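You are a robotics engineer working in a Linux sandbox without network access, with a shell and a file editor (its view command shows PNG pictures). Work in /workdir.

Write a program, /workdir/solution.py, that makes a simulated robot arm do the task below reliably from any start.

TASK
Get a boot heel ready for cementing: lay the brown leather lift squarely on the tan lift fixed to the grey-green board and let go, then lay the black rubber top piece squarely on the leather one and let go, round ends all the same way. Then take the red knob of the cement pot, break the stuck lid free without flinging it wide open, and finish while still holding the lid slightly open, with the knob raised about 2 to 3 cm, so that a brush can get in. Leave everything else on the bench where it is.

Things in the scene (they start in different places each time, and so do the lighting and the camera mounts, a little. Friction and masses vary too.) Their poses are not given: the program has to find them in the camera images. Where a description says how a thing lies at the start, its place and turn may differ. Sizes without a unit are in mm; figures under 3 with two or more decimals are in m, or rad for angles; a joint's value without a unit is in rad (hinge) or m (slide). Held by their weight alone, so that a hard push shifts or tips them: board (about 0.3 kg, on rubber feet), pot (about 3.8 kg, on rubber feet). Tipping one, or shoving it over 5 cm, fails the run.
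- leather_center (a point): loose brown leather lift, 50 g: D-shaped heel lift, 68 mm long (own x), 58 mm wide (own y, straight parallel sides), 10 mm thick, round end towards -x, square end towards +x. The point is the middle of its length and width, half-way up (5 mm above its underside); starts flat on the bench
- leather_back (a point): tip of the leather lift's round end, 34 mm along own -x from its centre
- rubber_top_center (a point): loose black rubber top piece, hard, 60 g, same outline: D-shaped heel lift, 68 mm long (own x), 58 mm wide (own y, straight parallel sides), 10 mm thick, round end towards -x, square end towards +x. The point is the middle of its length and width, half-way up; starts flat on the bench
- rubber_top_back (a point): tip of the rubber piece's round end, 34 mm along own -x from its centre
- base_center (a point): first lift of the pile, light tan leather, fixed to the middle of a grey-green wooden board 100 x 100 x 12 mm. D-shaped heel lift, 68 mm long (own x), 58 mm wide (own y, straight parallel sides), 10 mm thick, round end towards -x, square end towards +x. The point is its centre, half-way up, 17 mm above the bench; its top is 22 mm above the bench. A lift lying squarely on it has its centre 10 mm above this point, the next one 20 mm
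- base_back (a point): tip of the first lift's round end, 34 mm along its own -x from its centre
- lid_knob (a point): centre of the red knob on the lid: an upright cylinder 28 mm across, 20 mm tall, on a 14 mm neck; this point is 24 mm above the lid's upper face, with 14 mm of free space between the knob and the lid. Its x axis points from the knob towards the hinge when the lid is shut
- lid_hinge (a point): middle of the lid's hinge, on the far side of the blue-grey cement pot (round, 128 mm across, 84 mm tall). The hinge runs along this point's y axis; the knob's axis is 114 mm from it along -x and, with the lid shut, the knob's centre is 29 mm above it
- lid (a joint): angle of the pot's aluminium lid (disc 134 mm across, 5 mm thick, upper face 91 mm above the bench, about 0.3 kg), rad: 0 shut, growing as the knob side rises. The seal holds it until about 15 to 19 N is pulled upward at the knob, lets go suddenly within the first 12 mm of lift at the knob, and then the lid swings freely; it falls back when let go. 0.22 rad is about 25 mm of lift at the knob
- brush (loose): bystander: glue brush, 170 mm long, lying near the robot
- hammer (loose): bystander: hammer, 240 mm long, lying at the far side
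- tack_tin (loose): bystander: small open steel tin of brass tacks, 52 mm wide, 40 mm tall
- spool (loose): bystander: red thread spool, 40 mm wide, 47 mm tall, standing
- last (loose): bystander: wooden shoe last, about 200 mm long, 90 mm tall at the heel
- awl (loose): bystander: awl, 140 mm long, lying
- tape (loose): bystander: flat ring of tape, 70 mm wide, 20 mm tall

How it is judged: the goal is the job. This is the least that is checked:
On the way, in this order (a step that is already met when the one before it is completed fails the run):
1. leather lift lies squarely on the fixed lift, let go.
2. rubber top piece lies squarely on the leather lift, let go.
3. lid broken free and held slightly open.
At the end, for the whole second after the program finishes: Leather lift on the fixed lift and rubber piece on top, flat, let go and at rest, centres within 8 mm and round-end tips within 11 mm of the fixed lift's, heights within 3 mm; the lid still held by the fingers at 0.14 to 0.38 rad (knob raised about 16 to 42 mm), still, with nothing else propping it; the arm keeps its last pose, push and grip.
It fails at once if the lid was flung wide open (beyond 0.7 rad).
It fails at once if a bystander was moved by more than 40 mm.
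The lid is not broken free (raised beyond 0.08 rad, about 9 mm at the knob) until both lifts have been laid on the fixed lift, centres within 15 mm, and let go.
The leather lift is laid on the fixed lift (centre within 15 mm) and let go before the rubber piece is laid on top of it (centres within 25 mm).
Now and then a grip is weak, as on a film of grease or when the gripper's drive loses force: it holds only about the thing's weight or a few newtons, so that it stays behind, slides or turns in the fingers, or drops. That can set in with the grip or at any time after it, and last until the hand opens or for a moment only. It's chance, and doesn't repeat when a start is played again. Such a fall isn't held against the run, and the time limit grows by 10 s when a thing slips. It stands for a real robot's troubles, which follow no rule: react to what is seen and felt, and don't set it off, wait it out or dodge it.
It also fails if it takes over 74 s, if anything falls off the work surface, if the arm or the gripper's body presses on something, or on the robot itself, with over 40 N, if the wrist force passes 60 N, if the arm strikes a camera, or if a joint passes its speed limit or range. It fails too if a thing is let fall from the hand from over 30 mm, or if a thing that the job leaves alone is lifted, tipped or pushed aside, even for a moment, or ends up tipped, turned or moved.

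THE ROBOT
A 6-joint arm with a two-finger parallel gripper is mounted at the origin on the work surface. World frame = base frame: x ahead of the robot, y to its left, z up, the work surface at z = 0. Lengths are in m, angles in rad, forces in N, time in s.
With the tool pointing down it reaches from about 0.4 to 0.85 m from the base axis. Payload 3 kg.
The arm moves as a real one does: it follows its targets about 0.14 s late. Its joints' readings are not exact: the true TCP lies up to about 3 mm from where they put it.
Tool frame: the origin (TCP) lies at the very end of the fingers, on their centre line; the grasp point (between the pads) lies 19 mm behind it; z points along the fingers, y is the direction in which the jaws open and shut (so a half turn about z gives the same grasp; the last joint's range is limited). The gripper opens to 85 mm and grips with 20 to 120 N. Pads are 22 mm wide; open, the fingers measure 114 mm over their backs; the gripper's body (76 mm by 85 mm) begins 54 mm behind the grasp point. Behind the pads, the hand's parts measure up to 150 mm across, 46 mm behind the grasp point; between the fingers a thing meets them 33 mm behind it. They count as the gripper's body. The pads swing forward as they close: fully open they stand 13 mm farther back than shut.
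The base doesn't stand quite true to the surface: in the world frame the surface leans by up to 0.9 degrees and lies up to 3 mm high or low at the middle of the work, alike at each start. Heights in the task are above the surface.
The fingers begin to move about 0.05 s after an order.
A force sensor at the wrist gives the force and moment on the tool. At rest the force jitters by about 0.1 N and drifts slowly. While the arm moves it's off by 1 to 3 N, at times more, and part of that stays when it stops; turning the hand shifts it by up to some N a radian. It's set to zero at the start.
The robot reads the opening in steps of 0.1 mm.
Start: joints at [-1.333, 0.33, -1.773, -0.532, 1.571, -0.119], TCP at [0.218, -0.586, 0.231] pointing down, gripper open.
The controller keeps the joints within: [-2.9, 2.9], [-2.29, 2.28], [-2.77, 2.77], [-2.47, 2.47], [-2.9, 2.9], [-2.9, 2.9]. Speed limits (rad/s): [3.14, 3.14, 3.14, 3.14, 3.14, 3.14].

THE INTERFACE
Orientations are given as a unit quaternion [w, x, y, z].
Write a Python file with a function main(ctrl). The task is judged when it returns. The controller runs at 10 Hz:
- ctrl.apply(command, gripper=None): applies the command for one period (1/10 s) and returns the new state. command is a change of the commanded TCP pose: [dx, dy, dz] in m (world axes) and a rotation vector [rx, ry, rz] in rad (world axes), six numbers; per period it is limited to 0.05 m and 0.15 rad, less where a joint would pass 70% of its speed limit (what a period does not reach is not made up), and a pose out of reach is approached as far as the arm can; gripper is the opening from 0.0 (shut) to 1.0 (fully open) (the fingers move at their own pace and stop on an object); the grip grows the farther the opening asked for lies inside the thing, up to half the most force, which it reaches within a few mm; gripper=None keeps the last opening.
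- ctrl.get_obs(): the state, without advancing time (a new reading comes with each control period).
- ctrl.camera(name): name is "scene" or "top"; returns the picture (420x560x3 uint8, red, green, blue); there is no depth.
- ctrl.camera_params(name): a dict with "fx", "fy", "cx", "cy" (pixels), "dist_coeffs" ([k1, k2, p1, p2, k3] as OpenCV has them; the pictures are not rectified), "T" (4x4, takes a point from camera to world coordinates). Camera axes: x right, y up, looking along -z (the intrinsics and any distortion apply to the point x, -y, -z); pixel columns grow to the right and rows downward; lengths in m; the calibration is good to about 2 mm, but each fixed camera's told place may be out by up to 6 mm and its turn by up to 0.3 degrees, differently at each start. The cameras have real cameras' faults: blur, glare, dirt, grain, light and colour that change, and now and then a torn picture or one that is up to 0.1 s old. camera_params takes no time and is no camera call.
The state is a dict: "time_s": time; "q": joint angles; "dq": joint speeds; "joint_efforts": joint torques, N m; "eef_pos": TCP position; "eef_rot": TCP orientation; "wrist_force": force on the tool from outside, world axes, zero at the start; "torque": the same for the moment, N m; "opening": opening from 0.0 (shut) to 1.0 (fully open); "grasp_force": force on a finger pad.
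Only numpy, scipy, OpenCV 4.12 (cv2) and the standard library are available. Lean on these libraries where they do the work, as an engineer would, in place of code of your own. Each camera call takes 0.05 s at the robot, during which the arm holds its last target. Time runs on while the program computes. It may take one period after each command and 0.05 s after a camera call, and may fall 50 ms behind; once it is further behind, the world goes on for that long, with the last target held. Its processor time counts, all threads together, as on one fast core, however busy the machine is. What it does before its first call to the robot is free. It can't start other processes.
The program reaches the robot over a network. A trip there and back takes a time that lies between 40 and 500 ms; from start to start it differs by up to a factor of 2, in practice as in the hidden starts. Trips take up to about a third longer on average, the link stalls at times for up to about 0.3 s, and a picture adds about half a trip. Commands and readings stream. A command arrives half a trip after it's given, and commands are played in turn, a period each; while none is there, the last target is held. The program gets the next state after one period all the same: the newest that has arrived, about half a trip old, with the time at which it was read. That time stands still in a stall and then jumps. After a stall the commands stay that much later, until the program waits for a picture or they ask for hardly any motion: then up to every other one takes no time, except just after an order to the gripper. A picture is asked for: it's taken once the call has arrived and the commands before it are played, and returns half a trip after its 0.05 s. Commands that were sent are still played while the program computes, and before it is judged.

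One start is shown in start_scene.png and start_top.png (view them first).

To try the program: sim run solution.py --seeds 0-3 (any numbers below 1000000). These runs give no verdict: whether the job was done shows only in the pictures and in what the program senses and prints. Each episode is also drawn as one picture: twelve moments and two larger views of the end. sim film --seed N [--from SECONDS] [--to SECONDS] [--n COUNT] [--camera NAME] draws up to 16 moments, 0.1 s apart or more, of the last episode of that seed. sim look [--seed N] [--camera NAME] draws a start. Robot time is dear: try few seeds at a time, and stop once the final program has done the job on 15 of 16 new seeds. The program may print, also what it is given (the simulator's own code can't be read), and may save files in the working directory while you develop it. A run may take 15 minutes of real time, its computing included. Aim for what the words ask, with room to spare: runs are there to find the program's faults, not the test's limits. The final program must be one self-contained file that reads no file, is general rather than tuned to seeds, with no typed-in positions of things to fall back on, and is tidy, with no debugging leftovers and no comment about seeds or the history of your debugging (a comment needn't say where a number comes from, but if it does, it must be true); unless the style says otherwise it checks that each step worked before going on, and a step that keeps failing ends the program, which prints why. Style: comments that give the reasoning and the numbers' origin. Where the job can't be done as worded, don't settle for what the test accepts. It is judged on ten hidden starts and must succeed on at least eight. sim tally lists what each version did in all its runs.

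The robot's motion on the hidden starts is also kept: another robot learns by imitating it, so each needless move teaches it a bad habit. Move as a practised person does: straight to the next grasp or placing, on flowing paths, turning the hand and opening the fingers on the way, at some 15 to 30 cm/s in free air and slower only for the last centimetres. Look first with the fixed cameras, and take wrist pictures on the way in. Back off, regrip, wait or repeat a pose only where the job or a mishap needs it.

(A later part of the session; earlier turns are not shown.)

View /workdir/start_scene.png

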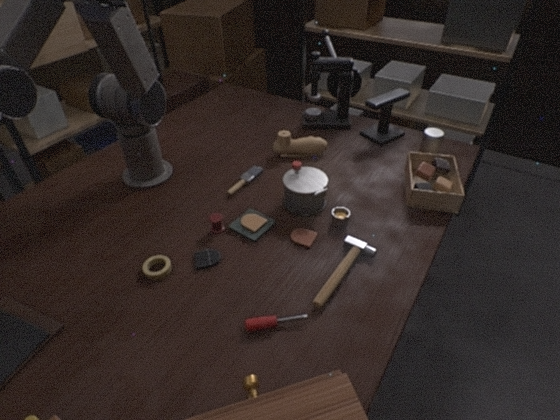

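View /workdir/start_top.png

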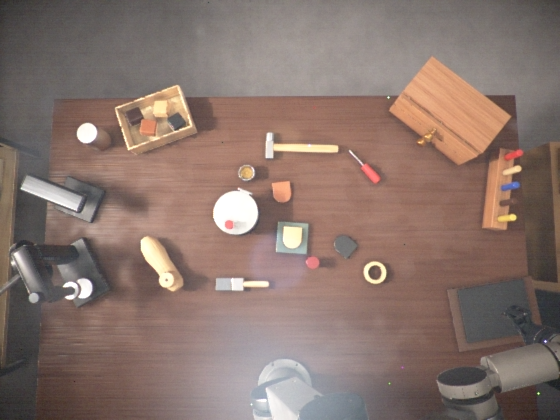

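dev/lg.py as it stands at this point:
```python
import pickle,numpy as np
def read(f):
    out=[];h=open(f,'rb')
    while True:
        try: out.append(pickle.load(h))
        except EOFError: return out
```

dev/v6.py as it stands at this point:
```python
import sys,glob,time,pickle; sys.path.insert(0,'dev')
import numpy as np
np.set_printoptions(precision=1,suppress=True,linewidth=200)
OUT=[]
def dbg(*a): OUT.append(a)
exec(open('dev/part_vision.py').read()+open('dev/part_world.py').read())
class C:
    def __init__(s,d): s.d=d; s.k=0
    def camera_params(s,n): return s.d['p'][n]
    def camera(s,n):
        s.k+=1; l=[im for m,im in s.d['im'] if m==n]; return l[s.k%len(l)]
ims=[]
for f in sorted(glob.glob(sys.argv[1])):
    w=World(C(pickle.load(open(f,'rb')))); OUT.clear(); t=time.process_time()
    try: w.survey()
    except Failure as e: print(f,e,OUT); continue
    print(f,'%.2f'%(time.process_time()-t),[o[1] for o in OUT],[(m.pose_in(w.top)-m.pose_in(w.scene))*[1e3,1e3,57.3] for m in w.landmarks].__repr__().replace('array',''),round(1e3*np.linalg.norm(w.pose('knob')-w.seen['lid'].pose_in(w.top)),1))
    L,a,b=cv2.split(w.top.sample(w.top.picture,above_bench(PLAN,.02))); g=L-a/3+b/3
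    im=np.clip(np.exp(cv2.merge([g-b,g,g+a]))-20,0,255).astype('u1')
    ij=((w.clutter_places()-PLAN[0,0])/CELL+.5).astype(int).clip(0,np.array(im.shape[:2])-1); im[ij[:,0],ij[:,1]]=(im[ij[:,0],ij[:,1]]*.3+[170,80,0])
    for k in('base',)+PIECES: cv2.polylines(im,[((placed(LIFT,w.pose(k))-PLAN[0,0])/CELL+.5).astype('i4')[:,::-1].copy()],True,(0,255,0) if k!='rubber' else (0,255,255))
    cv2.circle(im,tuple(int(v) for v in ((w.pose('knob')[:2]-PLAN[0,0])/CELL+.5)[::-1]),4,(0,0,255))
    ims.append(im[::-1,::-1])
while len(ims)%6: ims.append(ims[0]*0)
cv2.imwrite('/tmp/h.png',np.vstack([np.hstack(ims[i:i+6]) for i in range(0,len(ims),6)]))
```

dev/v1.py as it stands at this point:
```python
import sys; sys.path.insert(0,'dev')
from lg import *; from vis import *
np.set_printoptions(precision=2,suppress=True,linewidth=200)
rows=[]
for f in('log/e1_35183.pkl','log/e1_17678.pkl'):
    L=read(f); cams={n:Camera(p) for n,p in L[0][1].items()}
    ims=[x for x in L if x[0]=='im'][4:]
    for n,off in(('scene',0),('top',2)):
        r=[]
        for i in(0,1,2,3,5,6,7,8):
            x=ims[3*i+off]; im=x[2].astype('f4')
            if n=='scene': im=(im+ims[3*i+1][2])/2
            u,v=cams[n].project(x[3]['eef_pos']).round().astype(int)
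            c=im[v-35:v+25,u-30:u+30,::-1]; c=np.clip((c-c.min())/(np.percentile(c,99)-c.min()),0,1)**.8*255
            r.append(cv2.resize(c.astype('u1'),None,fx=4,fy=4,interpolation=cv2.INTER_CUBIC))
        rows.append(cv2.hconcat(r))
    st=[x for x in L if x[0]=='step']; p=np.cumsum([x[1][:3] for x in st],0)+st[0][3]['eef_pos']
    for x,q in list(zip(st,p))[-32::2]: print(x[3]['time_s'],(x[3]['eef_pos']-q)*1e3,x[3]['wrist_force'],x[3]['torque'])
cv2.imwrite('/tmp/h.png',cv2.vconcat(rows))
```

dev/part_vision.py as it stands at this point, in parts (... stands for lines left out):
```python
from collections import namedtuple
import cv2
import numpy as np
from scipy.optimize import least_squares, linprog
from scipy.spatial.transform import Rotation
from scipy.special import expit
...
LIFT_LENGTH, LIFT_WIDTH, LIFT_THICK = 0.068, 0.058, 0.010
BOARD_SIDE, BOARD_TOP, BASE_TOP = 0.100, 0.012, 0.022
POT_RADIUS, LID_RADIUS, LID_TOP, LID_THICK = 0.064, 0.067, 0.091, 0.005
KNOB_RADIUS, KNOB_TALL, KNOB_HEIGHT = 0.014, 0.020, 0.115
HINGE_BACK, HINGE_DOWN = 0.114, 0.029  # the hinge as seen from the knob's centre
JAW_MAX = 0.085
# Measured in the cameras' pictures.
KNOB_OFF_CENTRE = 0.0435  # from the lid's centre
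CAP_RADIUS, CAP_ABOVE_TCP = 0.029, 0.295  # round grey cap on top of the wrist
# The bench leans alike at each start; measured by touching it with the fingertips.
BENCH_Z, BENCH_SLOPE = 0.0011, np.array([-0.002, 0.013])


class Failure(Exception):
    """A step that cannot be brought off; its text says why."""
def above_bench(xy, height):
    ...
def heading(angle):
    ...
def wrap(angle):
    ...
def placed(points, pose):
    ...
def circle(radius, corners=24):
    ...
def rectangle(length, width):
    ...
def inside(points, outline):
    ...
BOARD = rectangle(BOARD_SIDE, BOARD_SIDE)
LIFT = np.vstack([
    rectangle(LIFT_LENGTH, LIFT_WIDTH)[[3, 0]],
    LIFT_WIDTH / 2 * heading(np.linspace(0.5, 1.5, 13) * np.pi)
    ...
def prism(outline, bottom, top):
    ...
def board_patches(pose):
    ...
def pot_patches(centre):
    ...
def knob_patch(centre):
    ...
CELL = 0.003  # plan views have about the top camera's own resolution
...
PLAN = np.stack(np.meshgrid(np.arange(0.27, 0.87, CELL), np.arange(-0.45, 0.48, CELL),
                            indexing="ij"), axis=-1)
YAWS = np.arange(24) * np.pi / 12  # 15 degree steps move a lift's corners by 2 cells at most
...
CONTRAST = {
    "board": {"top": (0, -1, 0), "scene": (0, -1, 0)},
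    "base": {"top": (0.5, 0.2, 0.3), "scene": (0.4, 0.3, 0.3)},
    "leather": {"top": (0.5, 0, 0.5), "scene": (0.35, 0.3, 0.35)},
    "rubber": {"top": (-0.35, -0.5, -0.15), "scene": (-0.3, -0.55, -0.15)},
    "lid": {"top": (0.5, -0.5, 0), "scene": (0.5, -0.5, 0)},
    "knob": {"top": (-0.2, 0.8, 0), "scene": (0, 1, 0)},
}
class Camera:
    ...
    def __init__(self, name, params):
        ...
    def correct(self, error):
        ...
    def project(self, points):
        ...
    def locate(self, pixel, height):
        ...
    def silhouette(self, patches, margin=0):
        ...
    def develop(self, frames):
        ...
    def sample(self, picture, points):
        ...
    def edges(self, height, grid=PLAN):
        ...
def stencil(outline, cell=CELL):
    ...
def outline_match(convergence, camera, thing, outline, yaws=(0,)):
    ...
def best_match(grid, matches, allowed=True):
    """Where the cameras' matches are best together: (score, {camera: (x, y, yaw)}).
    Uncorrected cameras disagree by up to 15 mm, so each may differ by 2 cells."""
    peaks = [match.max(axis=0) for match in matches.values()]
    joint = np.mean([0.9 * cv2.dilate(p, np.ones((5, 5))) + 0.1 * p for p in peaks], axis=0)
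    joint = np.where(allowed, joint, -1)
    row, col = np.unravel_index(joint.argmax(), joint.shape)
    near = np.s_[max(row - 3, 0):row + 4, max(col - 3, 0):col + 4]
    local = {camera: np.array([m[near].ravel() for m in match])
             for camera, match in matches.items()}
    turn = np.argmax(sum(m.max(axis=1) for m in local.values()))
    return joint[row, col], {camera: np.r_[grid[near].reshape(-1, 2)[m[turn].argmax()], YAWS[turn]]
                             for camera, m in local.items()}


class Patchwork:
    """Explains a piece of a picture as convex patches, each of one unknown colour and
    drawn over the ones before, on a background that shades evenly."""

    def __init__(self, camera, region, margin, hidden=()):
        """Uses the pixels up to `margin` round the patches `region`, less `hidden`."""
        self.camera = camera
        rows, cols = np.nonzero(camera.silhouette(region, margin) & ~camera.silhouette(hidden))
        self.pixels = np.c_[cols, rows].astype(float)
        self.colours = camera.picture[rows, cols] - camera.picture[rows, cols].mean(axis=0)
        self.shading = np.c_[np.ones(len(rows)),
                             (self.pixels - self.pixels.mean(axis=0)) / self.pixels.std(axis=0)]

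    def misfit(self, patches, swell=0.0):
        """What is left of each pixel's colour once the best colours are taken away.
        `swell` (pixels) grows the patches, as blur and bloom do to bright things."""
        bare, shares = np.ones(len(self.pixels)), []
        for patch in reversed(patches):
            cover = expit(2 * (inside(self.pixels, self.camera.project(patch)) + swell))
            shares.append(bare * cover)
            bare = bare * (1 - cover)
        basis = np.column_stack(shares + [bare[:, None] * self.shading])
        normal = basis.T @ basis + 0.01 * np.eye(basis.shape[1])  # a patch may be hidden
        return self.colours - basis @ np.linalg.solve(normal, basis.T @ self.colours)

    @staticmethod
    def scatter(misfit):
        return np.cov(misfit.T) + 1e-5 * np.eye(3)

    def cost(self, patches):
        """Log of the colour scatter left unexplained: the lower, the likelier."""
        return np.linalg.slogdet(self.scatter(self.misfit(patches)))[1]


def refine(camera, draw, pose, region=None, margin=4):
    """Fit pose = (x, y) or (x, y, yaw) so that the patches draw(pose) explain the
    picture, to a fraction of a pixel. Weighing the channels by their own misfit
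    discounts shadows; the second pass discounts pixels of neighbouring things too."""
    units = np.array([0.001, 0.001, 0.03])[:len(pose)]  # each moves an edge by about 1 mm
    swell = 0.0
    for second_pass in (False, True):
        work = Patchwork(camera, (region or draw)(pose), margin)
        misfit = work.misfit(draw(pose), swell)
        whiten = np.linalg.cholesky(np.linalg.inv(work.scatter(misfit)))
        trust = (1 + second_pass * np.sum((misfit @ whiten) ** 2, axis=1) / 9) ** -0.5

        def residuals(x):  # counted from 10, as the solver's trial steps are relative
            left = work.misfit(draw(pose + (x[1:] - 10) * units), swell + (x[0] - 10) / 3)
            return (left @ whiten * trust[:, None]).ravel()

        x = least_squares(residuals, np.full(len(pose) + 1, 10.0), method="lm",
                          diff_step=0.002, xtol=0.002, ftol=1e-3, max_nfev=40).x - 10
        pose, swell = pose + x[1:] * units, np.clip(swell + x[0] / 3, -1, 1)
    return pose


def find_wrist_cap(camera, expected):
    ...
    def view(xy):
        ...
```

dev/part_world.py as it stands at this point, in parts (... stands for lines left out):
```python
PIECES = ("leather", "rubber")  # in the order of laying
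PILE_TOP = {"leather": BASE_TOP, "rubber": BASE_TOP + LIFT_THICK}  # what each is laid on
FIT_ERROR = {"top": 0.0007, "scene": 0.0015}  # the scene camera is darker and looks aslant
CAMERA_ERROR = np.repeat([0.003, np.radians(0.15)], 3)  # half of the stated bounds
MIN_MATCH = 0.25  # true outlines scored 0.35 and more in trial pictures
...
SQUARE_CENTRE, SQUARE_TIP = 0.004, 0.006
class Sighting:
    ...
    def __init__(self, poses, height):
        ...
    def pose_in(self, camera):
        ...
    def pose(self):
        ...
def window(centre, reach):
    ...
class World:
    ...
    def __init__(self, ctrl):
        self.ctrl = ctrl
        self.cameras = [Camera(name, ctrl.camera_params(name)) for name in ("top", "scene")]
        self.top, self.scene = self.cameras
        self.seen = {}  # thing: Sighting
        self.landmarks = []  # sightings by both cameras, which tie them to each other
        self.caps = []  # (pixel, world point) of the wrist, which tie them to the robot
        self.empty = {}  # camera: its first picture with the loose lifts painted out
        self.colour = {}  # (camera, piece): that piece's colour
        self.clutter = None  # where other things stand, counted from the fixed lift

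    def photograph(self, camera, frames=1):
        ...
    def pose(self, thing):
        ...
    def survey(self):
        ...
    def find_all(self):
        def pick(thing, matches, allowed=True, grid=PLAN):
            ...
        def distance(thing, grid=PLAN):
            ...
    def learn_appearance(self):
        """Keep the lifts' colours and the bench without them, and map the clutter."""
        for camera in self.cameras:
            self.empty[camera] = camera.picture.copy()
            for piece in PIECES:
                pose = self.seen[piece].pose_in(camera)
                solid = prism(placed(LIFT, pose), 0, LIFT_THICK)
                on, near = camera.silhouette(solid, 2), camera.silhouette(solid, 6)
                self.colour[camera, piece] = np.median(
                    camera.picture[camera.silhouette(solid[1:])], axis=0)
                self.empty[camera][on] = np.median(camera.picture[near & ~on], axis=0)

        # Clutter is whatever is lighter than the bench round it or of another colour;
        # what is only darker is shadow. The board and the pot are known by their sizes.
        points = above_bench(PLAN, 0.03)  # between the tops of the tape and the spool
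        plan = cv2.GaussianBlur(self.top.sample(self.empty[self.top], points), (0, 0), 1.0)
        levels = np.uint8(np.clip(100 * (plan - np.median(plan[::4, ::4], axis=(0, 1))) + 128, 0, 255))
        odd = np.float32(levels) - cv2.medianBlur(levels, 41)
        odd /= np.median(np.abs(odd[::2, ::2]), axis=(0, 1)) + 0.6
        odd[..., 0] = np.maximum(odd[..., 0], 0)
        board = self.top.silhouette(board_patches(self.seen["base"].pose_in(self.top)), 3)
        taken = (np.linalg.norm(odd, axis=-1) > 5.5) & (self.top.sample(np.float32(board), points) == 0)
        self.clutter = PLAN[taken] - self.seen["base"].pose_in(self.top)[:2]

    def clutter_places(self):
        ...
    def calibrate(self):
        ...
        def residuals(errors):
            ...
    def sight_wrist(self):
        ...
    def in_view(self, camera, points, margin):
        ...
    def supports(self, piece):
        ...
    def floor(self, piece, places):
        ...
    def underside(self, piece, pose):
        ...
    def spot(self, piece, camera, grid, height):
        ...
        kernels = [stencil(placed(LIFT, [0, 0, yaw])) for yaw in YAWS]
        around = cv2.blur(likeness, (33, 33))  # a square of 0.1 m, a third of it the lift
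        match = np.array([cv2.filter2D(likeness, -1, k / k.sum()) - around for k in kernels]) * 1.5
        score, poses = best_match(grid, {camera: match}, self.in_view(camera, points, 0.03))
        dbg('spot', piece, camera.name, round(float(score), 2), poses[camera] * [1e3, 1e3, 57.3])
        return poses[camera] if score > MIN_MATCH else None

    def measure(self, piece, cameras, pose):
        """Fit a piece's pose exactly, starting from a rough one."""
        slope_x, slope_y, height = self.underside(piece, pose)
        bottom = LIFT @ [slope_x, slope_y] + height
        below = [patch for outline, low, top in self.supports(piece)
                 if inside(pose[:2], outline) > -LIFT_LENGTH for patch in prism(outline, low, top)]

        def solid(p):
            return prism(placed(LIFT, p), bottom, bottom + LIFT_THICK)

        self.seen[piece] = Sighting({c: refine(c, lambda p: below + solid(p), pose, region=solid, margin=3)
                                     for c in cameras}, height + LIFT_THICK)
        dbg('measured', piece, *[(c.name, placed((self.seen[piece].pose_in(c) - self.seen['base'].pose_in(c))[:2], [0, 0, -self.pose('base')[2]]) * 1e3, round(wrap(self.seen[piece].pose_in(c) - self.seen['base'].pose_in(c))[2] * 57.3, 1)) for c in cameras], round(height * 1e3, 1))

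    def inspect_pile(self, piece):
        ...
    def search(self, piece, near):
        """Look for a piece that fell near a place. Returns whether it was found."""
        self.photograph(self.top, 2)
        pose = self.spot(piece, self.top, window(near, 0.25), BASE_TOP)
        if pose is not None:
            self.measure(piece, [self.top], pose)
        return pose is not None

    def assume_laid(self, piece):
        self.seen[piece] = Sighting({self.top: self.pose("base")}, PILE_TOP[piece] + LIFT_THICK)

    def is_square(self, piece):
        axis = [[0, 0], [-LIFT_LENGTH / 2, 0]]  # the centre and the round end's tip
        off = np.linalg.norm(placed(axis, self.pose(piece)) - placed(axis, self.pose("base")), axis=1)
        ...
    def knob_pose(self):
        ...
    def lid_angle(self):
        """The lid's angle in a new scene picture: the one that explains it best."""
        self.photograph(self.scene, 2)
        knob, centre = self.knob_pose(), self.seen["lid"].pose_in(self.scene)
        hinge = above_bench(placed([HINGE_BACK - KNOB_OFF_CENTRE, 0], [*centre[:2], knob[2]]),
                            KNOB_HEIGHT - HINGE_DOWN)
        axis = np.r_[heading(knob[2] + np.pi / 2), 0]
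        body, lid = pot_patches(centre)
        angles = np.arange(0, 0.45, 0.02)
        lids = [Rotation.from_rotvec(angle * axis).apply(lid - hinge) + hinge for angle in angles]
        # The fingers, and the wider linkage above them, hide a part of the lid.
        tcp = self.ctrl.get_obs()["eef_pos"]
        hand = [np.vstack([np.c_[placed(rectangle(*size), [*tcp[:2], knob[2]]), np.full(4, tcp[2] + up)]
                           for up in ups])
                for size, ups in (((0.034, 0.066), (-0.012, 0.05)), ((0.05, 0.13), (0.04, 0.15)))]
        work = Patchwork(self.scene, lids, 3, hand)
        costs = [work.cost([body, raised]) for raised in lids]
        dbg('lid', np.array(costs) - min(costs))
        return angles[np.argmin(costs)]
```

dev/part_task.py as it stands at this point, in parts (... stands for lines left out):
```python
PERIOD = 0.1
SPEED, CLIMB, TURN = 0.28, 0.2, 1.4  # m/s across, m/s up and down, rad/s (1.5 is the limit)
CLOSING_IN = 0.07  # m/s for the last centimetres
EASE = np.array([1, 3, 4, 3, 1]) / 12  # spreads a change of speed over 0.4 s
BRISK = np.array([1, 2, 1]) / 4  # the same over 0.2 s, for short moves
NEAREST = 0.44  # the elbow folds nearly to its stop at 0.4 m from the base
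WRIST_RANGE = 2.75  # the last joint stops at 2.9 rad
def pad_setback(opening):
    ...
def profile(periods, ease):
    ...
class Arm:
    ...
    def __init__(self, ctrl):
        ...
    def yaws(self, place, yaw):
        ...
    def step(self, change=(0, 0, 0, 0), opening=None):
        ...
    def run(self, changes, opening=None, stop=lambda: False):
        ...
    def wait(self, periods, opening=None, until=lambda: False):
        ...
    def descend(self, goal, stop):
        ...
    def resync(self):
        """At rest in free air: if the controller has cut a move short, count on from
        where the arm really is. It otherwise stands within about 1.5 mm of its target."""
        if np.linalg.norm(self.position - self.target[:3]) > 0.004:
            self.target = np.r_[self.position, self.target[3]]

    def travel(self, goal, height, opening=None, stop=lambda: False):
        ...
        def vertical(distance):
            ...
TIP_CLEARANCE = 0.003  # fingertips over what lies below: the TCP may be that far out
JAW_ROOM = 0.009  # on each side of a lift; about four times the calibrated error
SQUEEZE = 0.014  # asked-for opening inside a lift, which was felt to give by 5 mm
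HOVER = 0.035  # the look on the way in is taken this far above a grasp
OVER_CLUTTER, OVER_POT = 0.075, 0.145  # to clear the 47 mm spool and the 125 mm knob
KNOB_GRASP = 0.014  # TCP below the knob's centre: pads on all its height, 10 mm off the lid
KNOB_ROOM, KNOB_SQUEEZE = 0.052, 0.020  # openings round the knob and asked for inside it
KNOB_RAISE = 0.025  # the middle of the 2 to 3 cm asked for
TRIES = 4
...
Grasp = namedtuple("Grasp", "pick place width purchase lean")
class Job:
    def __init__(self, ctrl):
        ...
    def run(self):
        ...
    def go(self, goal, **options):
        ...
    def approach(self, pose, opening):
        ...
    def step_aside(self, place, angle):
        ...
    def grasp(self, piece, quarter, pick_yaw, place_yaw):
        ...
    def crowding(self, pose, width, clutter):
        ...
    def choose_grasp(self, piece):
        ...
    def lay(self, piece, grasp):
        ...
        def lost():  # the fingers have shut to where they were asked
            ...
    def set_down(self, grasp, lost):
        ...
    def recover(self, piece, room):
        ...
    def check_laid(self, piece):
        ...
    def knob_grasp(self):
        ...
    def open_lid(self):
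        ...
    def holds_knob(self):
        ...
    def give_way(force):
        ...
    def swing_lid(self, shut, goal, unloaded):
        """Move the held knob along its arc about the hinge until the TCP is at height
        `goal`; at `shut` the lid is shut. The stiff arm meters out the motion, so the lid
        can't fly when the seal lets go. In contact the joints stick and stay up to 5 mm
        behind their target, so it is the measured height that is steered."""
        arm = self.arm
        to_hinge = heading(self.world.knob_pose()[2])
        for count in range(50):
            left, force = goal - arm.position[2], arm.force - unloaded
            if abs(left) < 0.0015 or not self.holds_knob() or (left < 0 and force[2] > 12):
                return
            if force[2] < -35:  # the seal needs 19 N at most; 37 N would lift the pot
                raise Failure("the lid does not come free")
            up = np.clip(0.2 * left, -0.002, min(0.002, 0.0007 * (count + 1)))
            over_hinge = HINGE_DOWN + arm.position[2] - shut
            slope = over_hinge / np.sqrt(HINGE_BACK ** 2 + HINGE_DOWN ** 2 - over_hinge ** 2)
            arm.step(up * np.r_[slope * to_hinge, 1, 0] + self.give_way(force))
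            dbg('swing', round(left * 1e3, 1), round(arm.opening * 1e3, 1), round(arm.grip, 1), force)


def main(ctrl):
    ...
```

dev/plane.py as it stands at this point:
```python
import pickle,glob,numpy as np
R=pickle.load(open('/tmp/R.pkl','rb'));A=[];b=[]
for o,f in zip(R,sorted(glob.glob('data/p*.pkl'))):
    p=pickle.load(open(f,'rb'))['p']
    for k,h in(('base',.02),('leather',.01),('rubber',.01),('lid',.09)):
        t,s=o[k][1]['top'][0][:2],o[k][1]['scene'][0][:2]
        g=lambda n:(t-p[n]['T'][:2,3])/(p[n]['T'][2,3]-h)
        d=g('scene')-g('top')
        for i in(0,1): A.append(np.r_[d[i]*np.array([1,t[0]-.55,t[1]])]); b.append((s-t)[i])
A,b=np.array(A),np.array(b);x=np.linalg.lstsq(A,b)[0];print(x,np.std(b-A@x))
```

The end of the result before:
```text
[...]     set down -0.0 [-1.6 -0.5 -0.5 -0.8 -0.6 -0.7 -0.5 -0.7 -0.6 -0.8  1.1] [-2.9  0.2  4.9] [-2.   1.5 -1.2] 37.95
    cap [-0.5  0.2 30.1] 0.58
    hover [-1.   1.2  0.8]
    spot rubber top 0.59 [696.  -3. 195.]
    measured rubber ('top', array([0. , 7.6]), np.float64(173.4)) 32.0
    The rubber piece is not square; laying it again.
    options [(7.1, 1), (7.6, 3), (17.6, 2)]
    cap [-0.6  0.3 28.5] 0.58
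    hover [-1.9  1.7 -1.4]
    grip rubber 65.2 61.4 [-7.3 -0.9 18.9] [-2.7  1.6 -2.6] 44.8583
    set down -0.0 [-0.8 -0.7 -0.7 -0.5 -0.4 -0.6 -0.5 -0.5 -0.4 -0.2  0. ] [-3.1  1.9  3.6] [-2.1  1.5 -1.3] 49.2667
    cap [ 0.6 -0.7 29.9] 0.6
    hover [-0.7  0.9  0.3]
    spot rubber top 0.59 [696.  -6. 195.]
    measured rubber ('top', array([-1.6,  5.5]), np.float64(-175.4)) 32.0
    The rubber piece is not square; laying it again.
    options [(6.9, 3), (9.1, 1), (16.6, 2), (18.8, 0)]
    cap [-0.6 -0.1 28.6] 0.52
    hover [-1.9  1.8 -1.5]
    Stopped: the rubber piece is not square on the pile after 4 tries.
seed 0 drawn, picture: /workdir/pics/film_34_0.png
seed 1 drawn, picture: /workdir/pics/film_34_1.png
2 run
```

```bash
cd /workdir; cat > dev/capcal.py <<'E'
import sys,glob,time,pickle; sys.path.insert(0,'dev')
from lg import *
np.set_printoptions(precision=1,suppress=True,linewidth=200)
def dbg(*a): pass
exec(open('dev/part_vision.py').read()+open('dev/part_world.py').read())
for f in sys.argv[1:]:
    L=read(f); c=Camera('top',L[0][1]['top']); A=[];b=[]
    for x in [x for x in L if x[0]=='im' and x[1]=='top'][2:]:
        c.develop([x[2]]); o=x[3]; P=o['eef_pos']-Rotation.from_quat(o['eef_rot'],scalar_first=True).apply([0,0,CAP_ABOVE_TCP])
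        px=find_wrist_cap(c,P)
        if px is None: print('none'); continue
        r=np.linalg.solve(c.projection,[*px,1]); Q=c.position+r*(P[2]-c.position[2])/r[2]; e=(Q-P)[:2]; s=r[:2]/-r[2]
        A+=[[1,0,s[0],-s[1]],[0,1,s[1],s[0]]]; b+=list(e)
    A=np.array(A);b=np.array(b)*1e3; x=np.linalg.lstsq(A,b)[0]; print(f,len(b)//2,'shift, dh, roll',x,'res',(b-A@x).std().round(2))
E
python3 dev/capcal.py log/*.pkl; python3 - <<'E'
import sys; sys.path.insert(0,'/workdir/dev')
from lg import *; import cv2
L=read('/workdir/log/a_17678.pkl'); ims=[x[2] for x in L if x[0]=='im' and x[1]=='top']
cv2.imwrite('/tmp/h.png',cv2.resize(np.hstack([ims[i][150:200,255:305,::-1] for i in(0,3,4,6,8)]),None,fx=7,fy=7,interpolation=cv2.INTER_CUBIC))
E
```

View /tmp/h.png

```text
log/a_17678.pkl 10 shift, dh, roll [-3.4  6.9 -8.7 -0.5] res 0.74
log/a_35183.pkl 3 shift, dh, roll [ 5.8 -1.5 -6.  -3.1] res 0.4
log/e1_17678.pkl 10 shift, dh, roll [ -2.1   7.9 -11.9  -3. ] res 0.69
log/e1_35183.pkl 10 shift, dh, roll [ 4.9 -1.  -6.7 -1.2] res 0.86
```

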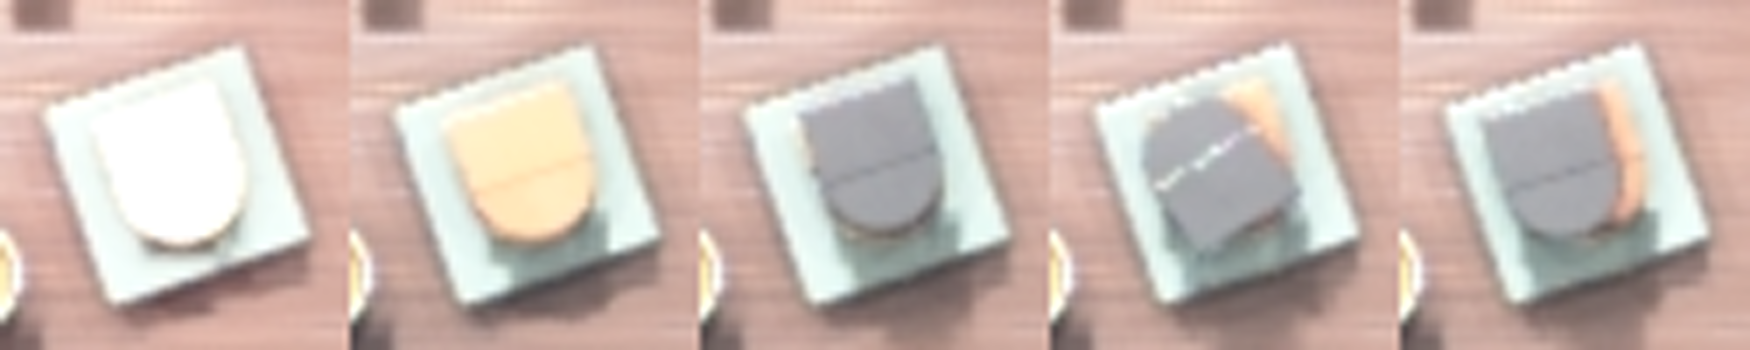

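```bash
cd /workdir; python3 - <<'E'
p='/workdir/dev/part_vision.py'; s=open(p).read()
s=s.replace("0.029, 0.295","0.029, 0.287")
a=s.index("class Patchwork"); b=s.index("    @staticmethod\n    def scatter")
s=s[:a]+'''class Patchwork:
    """Explains a part of a picture as convex patches, each of one unknown colour and
    drawn over the ones before. Behind them lies an evenly shaded background, which is
    plain unless an earlier picture is given as its `backdrop`."""

    def __init__(self, camera, mask, backdrop=None):
        self.camera = camera
        self.pixels = np.float64(np.argwhere(mask)[:, ::-1])
        self.colours = camera.picture[mask] - camera.picture[mask].mean(axis=0)
        self.backdrop = 0 if backdrop is None else backdrop[mask] - backdrop[mask].mean(axis=0)
        self.shading = np.c_[np.ones(len(self.pixels)),
                             (self.pixels - self.pixels.mean(axis=0)) / self.pixels.std(axis=0)]

    def misfit(self, patches, swell=0.0):
        """What is left of each pixel's colour once the best colours are taken away.
        `swell` (pixels) grows the patches, as blur and bloom do to bright things."""
        bare, shares = np.ones((len(self.pixels), 1)), []
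        for patch in reversed(patches):
            cover = expit(2 * (inside(self.pixels, self.camera.project(patch)) + swell))[:, None]
            shares.append(bare * cover)
            bare = bare * (1 - cover)
        basis, wanted = np.hstack(shares + [bare * self.shading]), self.colours - bare * self.backdrop
        normal = basis.T @ basis + 0.01 * np.eye(basis.shape[1])  # a patch may be out of sight
        return wanted - basis @ np.linalg.solve(normal, basis.T @ wanted)

'''+s[b:]
s=s.replace("region=None, margin=4):","region=None, margin=4, backdrop=None):").replace("Patchwork(camera, (region or draw)(pose), margin)","Patchwork(camera, camera.silhouette((region or draw)(pose), margin), backdrop)")
open(p,'w').write(s)
p='/workdir/dev/part_world.py'; s=open(p).read()
s=s.replace("Patchwork(self.scene, lids, 3, hand)","Patchwork(self.scene, self.scene.silhouette(lids, 3) & ~self.scene.silhouette(hand))")
a=s.index("    def measure("); b=s.index("    def assume_laid")
s=s[:a]+'''    def measure(self, piece, camera, guesses, favour=0.0):
        """Fit a piece's pose exactly from each guess and keep the fit that explains the
        picture best; another must beat the first guess by `favour`."""
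        fits = []
        for guess in guesses:
            plane = self.underside(piece, guess)
            bottom = LIFT @ plane[:2] + plane[2]

            def solid(pose):
                return prism(placed(LIFT, pose), bottom, bottom + LIFT_THICK)

            pose = refine(camera, solid, guess, margin=3, backdrop=self.empty[camera])
            fits.append((pose, plane[2] + LIFT_THICK, solid(pose)))
        # The sides are left out here: their free colour could stand in for a missed corner.
        faces = [patches[1] for *_, patches in fits]
        work = Patchwork(camera, camera.silhouette(faces, 2), self.empty[camera])
        costs = np.array([work.cost([face]) for face in faces])
        dbg('fits', [(placed((f[0] - self.seen['base'].pose_in(camera))[:2], [0, 0, -self.pose('base')[2]]) * 1e3, round(float(wrap(f[0] - self.seen['base'].pose_in(camera))[2]) * 57.3, 1), round(float(f[1]) * 1e3), round(float(c), 2)) for f, c in zip(fits, costs)])
        costs[0] -= favour
        pose, height, _ = fits[costs.argmin()]
        self.seen[piece] = Sighting({camera: pose}, height)

    def inspect_pile(self, piece):
        """Measure a piece that was laid on the pile, with the top picture just taken or,
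        if the arm is in its way, a scene picture. Returns whether it was seen there."""
        height = PILE_TOP[piece] + LIFT_THICK
        for camera in self.cameras:
            base = self.seen["base"].pose_in(camera)
            if self.in_view(camera, above_bench(base[:2], height), 0.04):
                if camera is self.scene:
                    self.photograph(camera, 2)
                pose = self.spot(piece, camera, window(base, 0.09), height)
                if pose is not None:
                    # It was let go in place, so it takes clear evidence to doubt that.
                    self.measure(piece, camera, [base, pose], favour=0.2)
                    return True
        return False

    def search(self, piece, near):
        """Look for a piece that fell near a place. Returns whether it was found."""
        self.photograph(self.top, 2)
        pose = self.spot(piece, self.top, window(near, 0.25), BASE_TOP)
        if pose is not None:  # a D is nearly square, so a shadow can make it seem turned
            self.measure(piece, self.top, [pose + [0, 0, k * np.pi / 2] for k in range(4)])
        return pose is not None

'''+s[b:]
open(p,'w').write(s)
p='/workdir/dev/part_task.py'; s=open(p).read()
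s=s.replace('''"""At rest in free air: if the controller has cut a move short, count on from
        where the arm really is. It otherwise stands within about 1.5 mm of its target."""''','''"""At the end of a move: if the controller has cut it short, count on from where
        the arm really is. Otherwise it is then within about 4 mm and still closing in."""''').replace("self.target[:3]) > 0.004","self.target[:3]) > 0.008")
a=s.index("        for count in range(50):"); b=s.index("\n\ndef main")
s=s[:a]+'''        ups = []
        for _ in range(50):
            left, force = goal - arm.position[2], arm.force - unloaded
            under_way = sum(ups[-3:])  # orders of the last 0.3 s do not show in the reading yet
            if max(abs(left), abs(under_way)) < 0.0015 or not self.holds_knob():
                return
            if left < 0 and force[2] > 12:  # on the way down: the lid is shut
                return
            if force[2] < -35:  # the seal needs 19 N at most; 37 N would lift the pot
                raise Failure("the lid does not come free")
            ups.append(np.clip(0.4 * (left - under_way), -0.002, 0.002))
            over_hinge = HINGE_DOWN + arm.position[2] - shut
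            slope = over_hinge / np.sqrt(HINGE_BACK ** 2 + HINGE_DOWN ** 2 - over_hinge ** 2)
            arm.step(ups[-1] * np.r_[slope * to_hinge, 1, 0] + self.give_way(force))
            dbg('swing', round(left * 1e3, 1), round(arm.opening * 1e3, 1), round(arm.grip, 1), force)
'''+s[b:]
open(p,'w').write(s)
E
cat > dev/replay.py <<'E'
import sys,glob,time,pickle; sys.path.insert(0,'dev')
from lg import *
np.set_printoptions(precision=1,suppress=True,linewidth=200)
ON=False
def dbg(*a):
    if ON: print('   ',*a)
exec(open('dev/part_vision.py').read()+open('dev/part_world.py').read())
class C:
    def __init__(s,L): s.p=L[0][1]; s.ims=[x for x in L if x[0]=='im']; s.q=None; s.o=s.ims[0][3]; s.k={'top':0,'scene':0}
    def camera_params(s,n): return s.p[n]
    def get_obs(s): return s.o
    def camera(s,n):
        if s.q is not None: s.o=s.q[3]; return s.q[2]
        s.k[n]+=1; return [x for x in s.ims if x[1]==n][s.k[n]-1][2]
def load(f):
    global ON
    ON=False; c=C(read(f)); w=World(c); w.survey(); ON=True; return c,w
E
cat > dev/t1.py <<'E'
exec(open('dev/replay.py').read())
for f,jobs in(('log/a_17678.pkl',[(3,'leather'),(4,'rubber'),(6,'rubber'),(8,'rubber'),(10,'rubber')]),('log/a_35183.pkl',[(3,'leather'),(4,'rubber')])):
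    c,w=load(f); tops=[x for x in c.ims if x[1]=='top']
    for i,k in jobs:
        c.q=tops[i]; w.photograph(w.top); print(f,i,k); t=time.time(); w.inspect_pile(k); print(time.time()-t); w.search(k,w.pose('base')[:2])
E
OMP_NUM_THREADS=1 python3 dev/t1.py
```

```text
log/a_17678.pkl 3 leather
    spot leather top 0.77 [696.  -6.  15.]
    fits [(array([-1.2, -1.1]), 0.7, 32, -21.55), (array([-1.8, -0.9]), 0.2, 32, -21.63)]
0.07172203063964844
    spot leather top 0.77 [696.  -6.  15.]
    fits [(array([-1.8, -0.9]), 0.2, 32, -21.64), (array([ 0.9, -4. ]), 91.7, 32, -19.97), (array([ 2.1, -1. ]), 179.2, 32, -20.03), (array([-0.1,  1.3]), -85.2, 32, -20.09)]
log/a_17678.pkl 4 rubber
    spot rubber top 0.69 [699.  -6. 195.]
    fits [(array([-2.9, -0.4]), -2.2, 42, -21.41), (array([-0.4, -0.6]), 167.6, 42, -20.94)]
0.07535266876220703
    spot rubber top 0.68 [702.  -6. 195.]
    fits [(array([ 0.2, -0.9]), 164.4, 42, -21.17), (array([6.9, 0.5]), -90.3, 42, -20.48), (array([-1.8, -0.5]), -3.1, 42, -21.53), (array([ 7.9, -3.1]), 84.3, 42, -20.48)]
log/a_17678.pkl 6 rubber
    spot rubber top 0.58 [693.  -3. 195.]
    fits [(array([-4.6, -0.3]), 1.2, 42, -18.28), (array([-2.5,  6. ]), -171.7, 42, -18.62)]
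0.06888675689697266
    spot rubber top 0.58 [696.   0. 210.]
    fits [(array([-2.6,  6.1]), -170.3, 42, -18.7), (array([-3.7,  4.9]), -94.5, 42, -18.28), (array([-5.5,  5.3]), 16.8, 42, -18.55), (array([4.5, 6.3]), 102.3, 42, -17.84)]
log/a_17678.pkl 8 rubber
    spot rubber top 0.59 [693.   0. 195.]
    fits [(array([-3.2,  4.9]), 1.3, 42, -18.84), (array([-0.8,  6.5]), 175.6, 42, -18.36)]
0.07612276077270508
    spot rubber top 0.59 [699.   3. 195.]
    fits [(array([0.3, 6.6]), 171.8, 42, -18.56), (array([5.6, 8.7]), -99.7, 42, -18.26), (array([-2.2,  7.5]), -0.5, 42, -18.99), (array([6.4, 5.6]), 90.8, 42, -18.15)]
log/a_17678.pkl 10 rubber
    spot rubber top 0.59 [693.  -3. 195.]
    fits [(array([-4.3,  0.4]), 1.3, 42, -18.6), (array([-2.,  5.]), -177.2, 42, -19.01)]
0.08300304412841797
    spot rubber top 0.59 [699.  -3. 195.]
    fits [(array([-1.7,  4.5]), -178.2, 42, -19.07), (array([2.5, 2.8]), -93.8, 42, -18.45), (array([-4.6,  1.5]), 0.7, 42, -18.73), (array([-1.3, -0.3]), 92.5, 42, -18.72)]
log/a_35183.pkl 3 leather
    spot leather top 0.8 [ 588. -219.  345.]
    fits [(array([-1.9,  0.6]), -0.9, 32, -23.48), (array([-2.2,  0.8]), -0.9, 32, -23.51)]
0.07141923904418945
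    spot leather top 0.79 [ 588. -219.  345.]
    fits [(array([-2.2,  0.8]), -0.9, 32, -23.43), (array([-0.9, -0.3]), 81.5, 32, -20.05), (array([1.1, 1.4]), -179.6, 32, -20.86), (array([0.5, 4.7]), -95.2, 32, -20.28)]
log/a_35183.pkl 4 rubber
    spot rubber top 0.76 [ 588. -222.  345.]
    fits [(array([-0.1, -1.5]), -0.8, 42, -21.57), (array([ 0.4, -2.1]), -0.1, 42, -21.56)]
0.06314325332641602
    spot rubber top 0.71 [ 591. -225.  345.]
    fits [(array([ 1. , -2.7]), 0.2, 42, -21.36), (array([ 5.4, -5.7]), 89.1, 42, -19.98), (array([ 5.3, -2.5]), -172.0, 42, -20.08), (array([ 6.3, -0.2]), -100.5, 42, -19.85)]
```

```bash
cd /workdir; python3 - <<'E'
p='/workdir/dev/part_vision.py'; s=open(p).read()
s=s.replace("the second pass discounts pixels of neighbouring things too","later passes discount odd pixels too (glints, neighbours)")
s=s.replace("for second_pass in (False, True):","for count in range(5):").replace("(1 + second_pass * np.sum((misfit @ whiten) ** 2, axis=1) / 9)","(1 + min(count, 1) * np.sum((misfit @ whiten) ** 2, axis=1) / 5)")
s=s.replace('''-1, 1)
    return pose''','''-1, 1)
        if count and np.abs(x[1:]).max() < 0.3:
            break
    return pose''')
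open(p,'w').write(s)
p='/workdir/dev/part_world.py'; s=open(p).read()
s=s.replace("self.empty = {}  # camera: its first picture with the loose lifts painted out","self.backdrop = {}  # (camera, piece): the picture to expect without that piece")
a=s.index("            self.empty[camera] = camera"); b=s.index("        # Clutter is")
s=s[:a]+'''            empty = camera.picture.copy()
            for piece in PIECES:
                solid = prism(placed(LIFT, self.seen[piece].pose_in(camera)), 0, LIFT_THICK)
                on, near = camera.silhouette(solid, 2), camera.silhouette(solid, 6)
                self.colour[camera, piece] = np.median(
                    camera.picture[camera.silhouette(solid[1:])], axis=0)
                empty[on] = np.median(camera.picture[near & ~on], axis=0)
            self.backdrop[camera, "leather"] = empty.copy()
            laid = prism(placed(LIFT, self.seen["base"].pose_in(camera)), BASE_TOP, PILE_TOP["rubber"])
            empty[camera.silhouette(laid)] = self.colour[camera, "leather"]
            self.backdrop[camera, "rubber"] = empty

'''+s[b:]
s=s.replace("self.empty[self.top]",'self.backdrop[self.top, "leather"]').replace("self.empty[camera]","self.backdrop[camera, piece]")
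open(p,'w').write(s)
E
OMP_NUM_THREADS=1 python3 dev/t1.py; OMP_NUM_THREADS=1 python3 dev/v6.py 'data/p*.pkl'
```

```text
log/a_17678.pkl 3 leather
    spot leather top 0.77 [696.  -9.  15.]
    fits [(array([-1.2, -1.1]), 0.6, 32, -21.54), (array([-1.7, -1. ]), 0.3, 32, -21.62)]
0.06907224655151367
    spot leather top 0.77 [696.  -9.  15.]
    fits [(array([-1.7, -1. ]), 0.3, 32, -21.58), (array([ 1.8, -4.4]), 93.2, 32, -19.94), (array([ 2.7, -1.1]), -178.9, 32, -20.06), (array([0.9, 1.6]), -86.3, 32, -20.02)]
log/a_17678.pkl 4 rubber
    spot rubber top 0.72 [696.  -9.  15.]
    fits [(array([-2.2,  0.1]), -1.0, 42, -20.31), (array([-2.6, -0. ]), -1.0, 42, -20.29)]
0.07150006294250488
    spot rubber top 0.69 [705.  -6. 195.]
    fits [(array([ 5.6, -0. ]), 174.5, 42, -19.61), (array([4.4, 3.8]), -92.8, 42, -19.65), (array([-2.3,  0.1]), -1.0, 42, -20.5), (array([ 4.2, -2.7]), 91.8, 42, -19.51)]
log/a_17678.pkl 6 rubber
    spot rubber top 0.68 [693.   0. 210.]
    fits [(array([-4.5,  1.5]), 0.3, 42, -17.97), (array([-1.6,  6.5]), -168.3, 42, -18.4)]
0.08041071891784668
    spot rubber top 0.66 [699.   0. 210.]
    fits [(array([-1. ,  5.7]), -169.5, 42, -18.43), (array([-0.3,  5.4]), -89.1, 42, -17.51), (array([-4.2,  2.8]), 11.6, 42, -18.1), (array([-1.3, -1. ]), 89.2, 42, -17.65)]
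log/a_17678.pkl 8 rubber
    spot rubber top 0.65 [693.   3.  15.]
    fits [(array([-2.8,  2.3]), 1.1, 42, -18.04), (array([-1.4,  9.2]), -1.1, 42, -18.38)]
0.08966779708862305
    spot rubber top 0.64 [699.   3.  15.]
    fits [(array([-1.1,  9.1]), -1.1, 42, -18.35), (array([2.9, 4.8]), 88.6, 42, -17.03), (array([2.3, 8.6]), 174.4, 42, -17.55), (array([1.8, 7.5]), -92.6, 42, -17.08)]
log/a_17678.pkl 10 rubber
    spot rubber top 0.68 [693.  -3. 195.]
    fits [(array([-3.7,  1.5]), -1.0, 42, -18.27), (array([-1.3,  4.5]), -176.1, 42, -18.45)]
0.08077716827392578
    spot rubber top 0.67 [699.   0. 210.]
    fits [(array([-0.3,  4.3]), -175.7, 42, -18.52), (array([0.5, 3.2]), -85.7, 42, -17.69), (array([-4.,  2.]), 2.2, 42, -18.45), (array([ 0.8, -3.3]), 91.5, 42, -17.9)]
log/a_35183.pkl 3 leather
    spot leather top 0.8 [ 588. -219.  345.]
    fits [(array([-2.1,  0.7]), -1.0, 32, -23.52), (array([-2.2,  0.9]), -0.8, 32, -23.52)]
0.07690787315368652
    spot leather top 0.79 [ 588. -219.  345.]
    fits [(array([-2.2,  0.9]), -0.8, 32, -23.45), (array([-0.8, -0.5]), 81.8, 32, -20.06), (array([1.2, 1.3]), 179.2, 32, -20.9), (array([1.1, 5. ]), -96.9, 32, -20.29)]
log/a_35183.pkl 4 rubber
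    spot rubber top 0.74 [ 588. -222.  345.]
    fits [(array([-1.2, -0. ]), -0.4, 42, -20.35), (array([-1. , -0.5]), -0.1, 42, -20.36)]
0.06220078468322754
    spot rubber top 0.69 [ 591. -225.  345.]
    fits [(array([-0.9, -0.5]), -0.4, 42, -20.2), (array([ 2. , -3.8]), 90.7, 42, -18.61), (array([4.7, 0.3]), -177.4, 42, -18.92), (array([4.1, 4.4]), -93.9, 42, -18.64)]
data/p000.pkl 0.96 [0.76, 0.72, 0.35, 0.66, 0.87] [([-0.1,  1.3,  0.2]), ([ 1.5, -2.8,  0. ]), ([ 0.4,  0. , -0.6]), ([-1. ,  1.2, -0. ])] 43.4
data/p001.pkl 0.90 [0.71, 0.73, 0.53, 0.55, 0.9] [([ 0.3, -0.1,  0.3]), ([-0.6, -1.4,  0. ]), ([-0.2,  0.8, -1. ]), ([-0.2,  1.7,  1.4])] 43.7
data/p002.pkl 0.89 [0.73, 0.62, 0.55, 0.84, 0.88] [([ 0.7, -0.9,  0.3]), ([1. , 0.1, 0. ]), ([ 0.1, -1.3, -0.3]), ([-1.8,  1.8,  0.1])] 44.8
data/p003.pkl 0.85 [0.74, 0.57, 0.44, 0.75, 0.89] [([ 1.1, -0.1, -0.4]), ([ 0.7, -1. ,  0. ]), ([ 1. ,  0.2, -0.4]), ([-2.5,  0.8,  5.3])] 43.5
data/p004.pkl 0.85 [0.8, 0.68, 0.59, 0.82, 0.88] [([ 1.1, -0.1, -0.1]), ([ 1.1, -1.2,  0. ]), ([-0.2,  0. , -0.7]), ([-2.2,  1.5,  3.3])] 45.1
data/p005.pkl 0.86 [0.74, 0.55, 0.48, 0.65, 0.88] [([-0.3,  0.8, -0.7]), ([1.3, 0.2, 0. ]), ([ 0.8, -0.2,  0.3]), ([-2. , -0.4, -2.6])] 46.2
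data/p006.pkl 0.87 [0.72, 0.36, 0.37, 0.76, 0.9] [([-1.1,  0.6,  0.3]), ([0.5, 0.3, 0. ]), ([-0.5,  0.1, -0.6]), ([ 1. , -1.6,  2.8])] 42.3
data/p007.pkl 0.92 [0.76, 0.52, 0.49, 0.86, 0.94] [([-0. ,  1.2,  0.2]), ([ 0.1, -0.4,  0. ]), ([-0.8, -0.1,  0.4]), ([ 0.1, -0.6, -0.4])] 42.9
data/p008.pkl 0.86 [0.76, 0.63, 0.5, 0.73, 0.91] [([ 1.5, -0.7,  0.8]), ([-1. , -2.7,  0. ]), ([ 1.3, -0.3, -1.1]), ([-1.9,  4.9,  1.5])] 43.9
data/p009.pkl 0.95 [0.68, 0.39, 0.37, 0.58, 0.69] [([-0.6,  0.8, -0.3]), ([ 1.1, -1. ,  0. ]), ([ 1.1, -0.3, -0.3]), ([-0.8,  0.7, -0.7])] 43.4
data/p010.pkl 0.87 [0.79, 0.7, 0.49, 0.74, 0.91] [([-0.1,  0.3, -0.5]), ([ 1.1, -2.1,  0. ]), ([ 0.3,  0.2, -0.3]), ([-1.8,  1.2,  1. ])] 43.4
data/p011.pkl 0.85 [0.63, 0.67, 0.6, 0.52, 0.72] [([ 0.8,  0.7, -0.4]), ([-0.6,  0.1,  0. ]), ([0.6, 1.2, 2. ]), ([-1.1, -1.9, -4.5])] 44.4
data/p012.pkl 0.88 [0.81, 0.72, 0.48, 0.71, 0.91] [([-0.8, -0.1, -0.7]), ([ 0.8, -0.2,  0. ]), ([ 0.2, -0.5,  0.8]), ([-0.7,  1.4, -2.6])] 44.2
data/p013.pkl 0.90 [0.83, 0.62, 0.49, 0.72, 0.87] [([0.1, 0.2, 0.2]), ([-0.5,  0. ,  0. ]), ([ 1.3, -0.5, -0.3]), ([-0.3,  0.5, -1. ])] 44.1
data/p014.pkl 0.93 [0.76, 0.66, 0.44, 0.69, 0.88] [([-0.2,  0.1, -0.1]), ([ 0.5, -0.9,  0. ]), ([ 0.7, -0.3, -2.1]), ([-0.9,  1.1,  3.9])] 44.9
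data/p015.pkl 0.85 [0.65, 0.64, 0.45, 0.67, 0.88] [([-0.6,  0. , -0.2]), ([-0.2, -1.2,  0. ]), ([ 0.5, -0.5, -1.2]), ([0.1, 2.5, 1.4])] 45.5
data/p016.pkl 0.84 [0.77, 0.59, 0.45, 0.65, 0.86] [([-0.5, -0.6, -0.6]), ([-0. , -0.7,  0. ]), ([ 0.7, -1.6,  0.8]), ([-1.1,  2.4, -0.5])] 44.7
data/p017.pkl 0.86 [0.71, 0.69, 0.55, 0.83, 0.89] [([-0.4, -0. , -0.7]), ([ 1.1, -0.8,  0. ]), ([-0.1,  1.3,  0.5]), ([-1.5,  0.3, -0.7])] 43.4
data/p018.pkl 0.93 [0.62, 0.44, 0.39, 0.48, 0.88] [([-0.1, -1.1, -0.9]), ([ 0.4, -0.5,  0. ]), ([0.2, 0.3, 1.3]), ([-1. ,  1.7, -0.4])] 45.5
data/p019.pkl 0.90 [0.85, 0.68, 0.57, 0.85, 0.88] [([0.3, 0. , 0.1]), ([ 0.2, -1.3,  0. ]), ([ 1.1,  0. , -0.2]), ([-0.8,  2.2, -2.4])] 44.0
data/p020.pkl 0.87 [0.74, 0.74, 0.44, 0.69, 0.84] [([ 0.1, -0.4, -0.4]), ([-0.4, -0. ,  0. ]), ([ 0.2, -1.7, -1.1]), ([-0.1,  2.2,  3.6])] 46.0
data/p021.pkl 0.91 [0.76, 0.44, 0.41, 0.6, 0.86] [([ 1. ,  0.1, -0.6]), ([-3.1, -0.7,  0. ]), ([ 8.1, -1.1, 12. ]), ([-2. ,  2.9, -1.9])] 42.9
data/p022.pkl 0.90 [0.76, 0.48, 0.4, 0.85, 0.89] [([-0.4,  0.1, -0.7]), ([ 1.8, -0.1,  0. ]), ([-0.1,  0.3, -0.2]), ([-1. , -0.6,  0.6])] 41.6
data/p023.pkl 0.90 [0.8, 0.64, 0.56, 0.71, 0.77] [([-0. , -0.1,  0.1]), ([ 0.7, -0.1,  0. ]), ([ 0.1, -0.3,  0.3]), ([-0.8,  0.1,  0.8])] 43.6
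```

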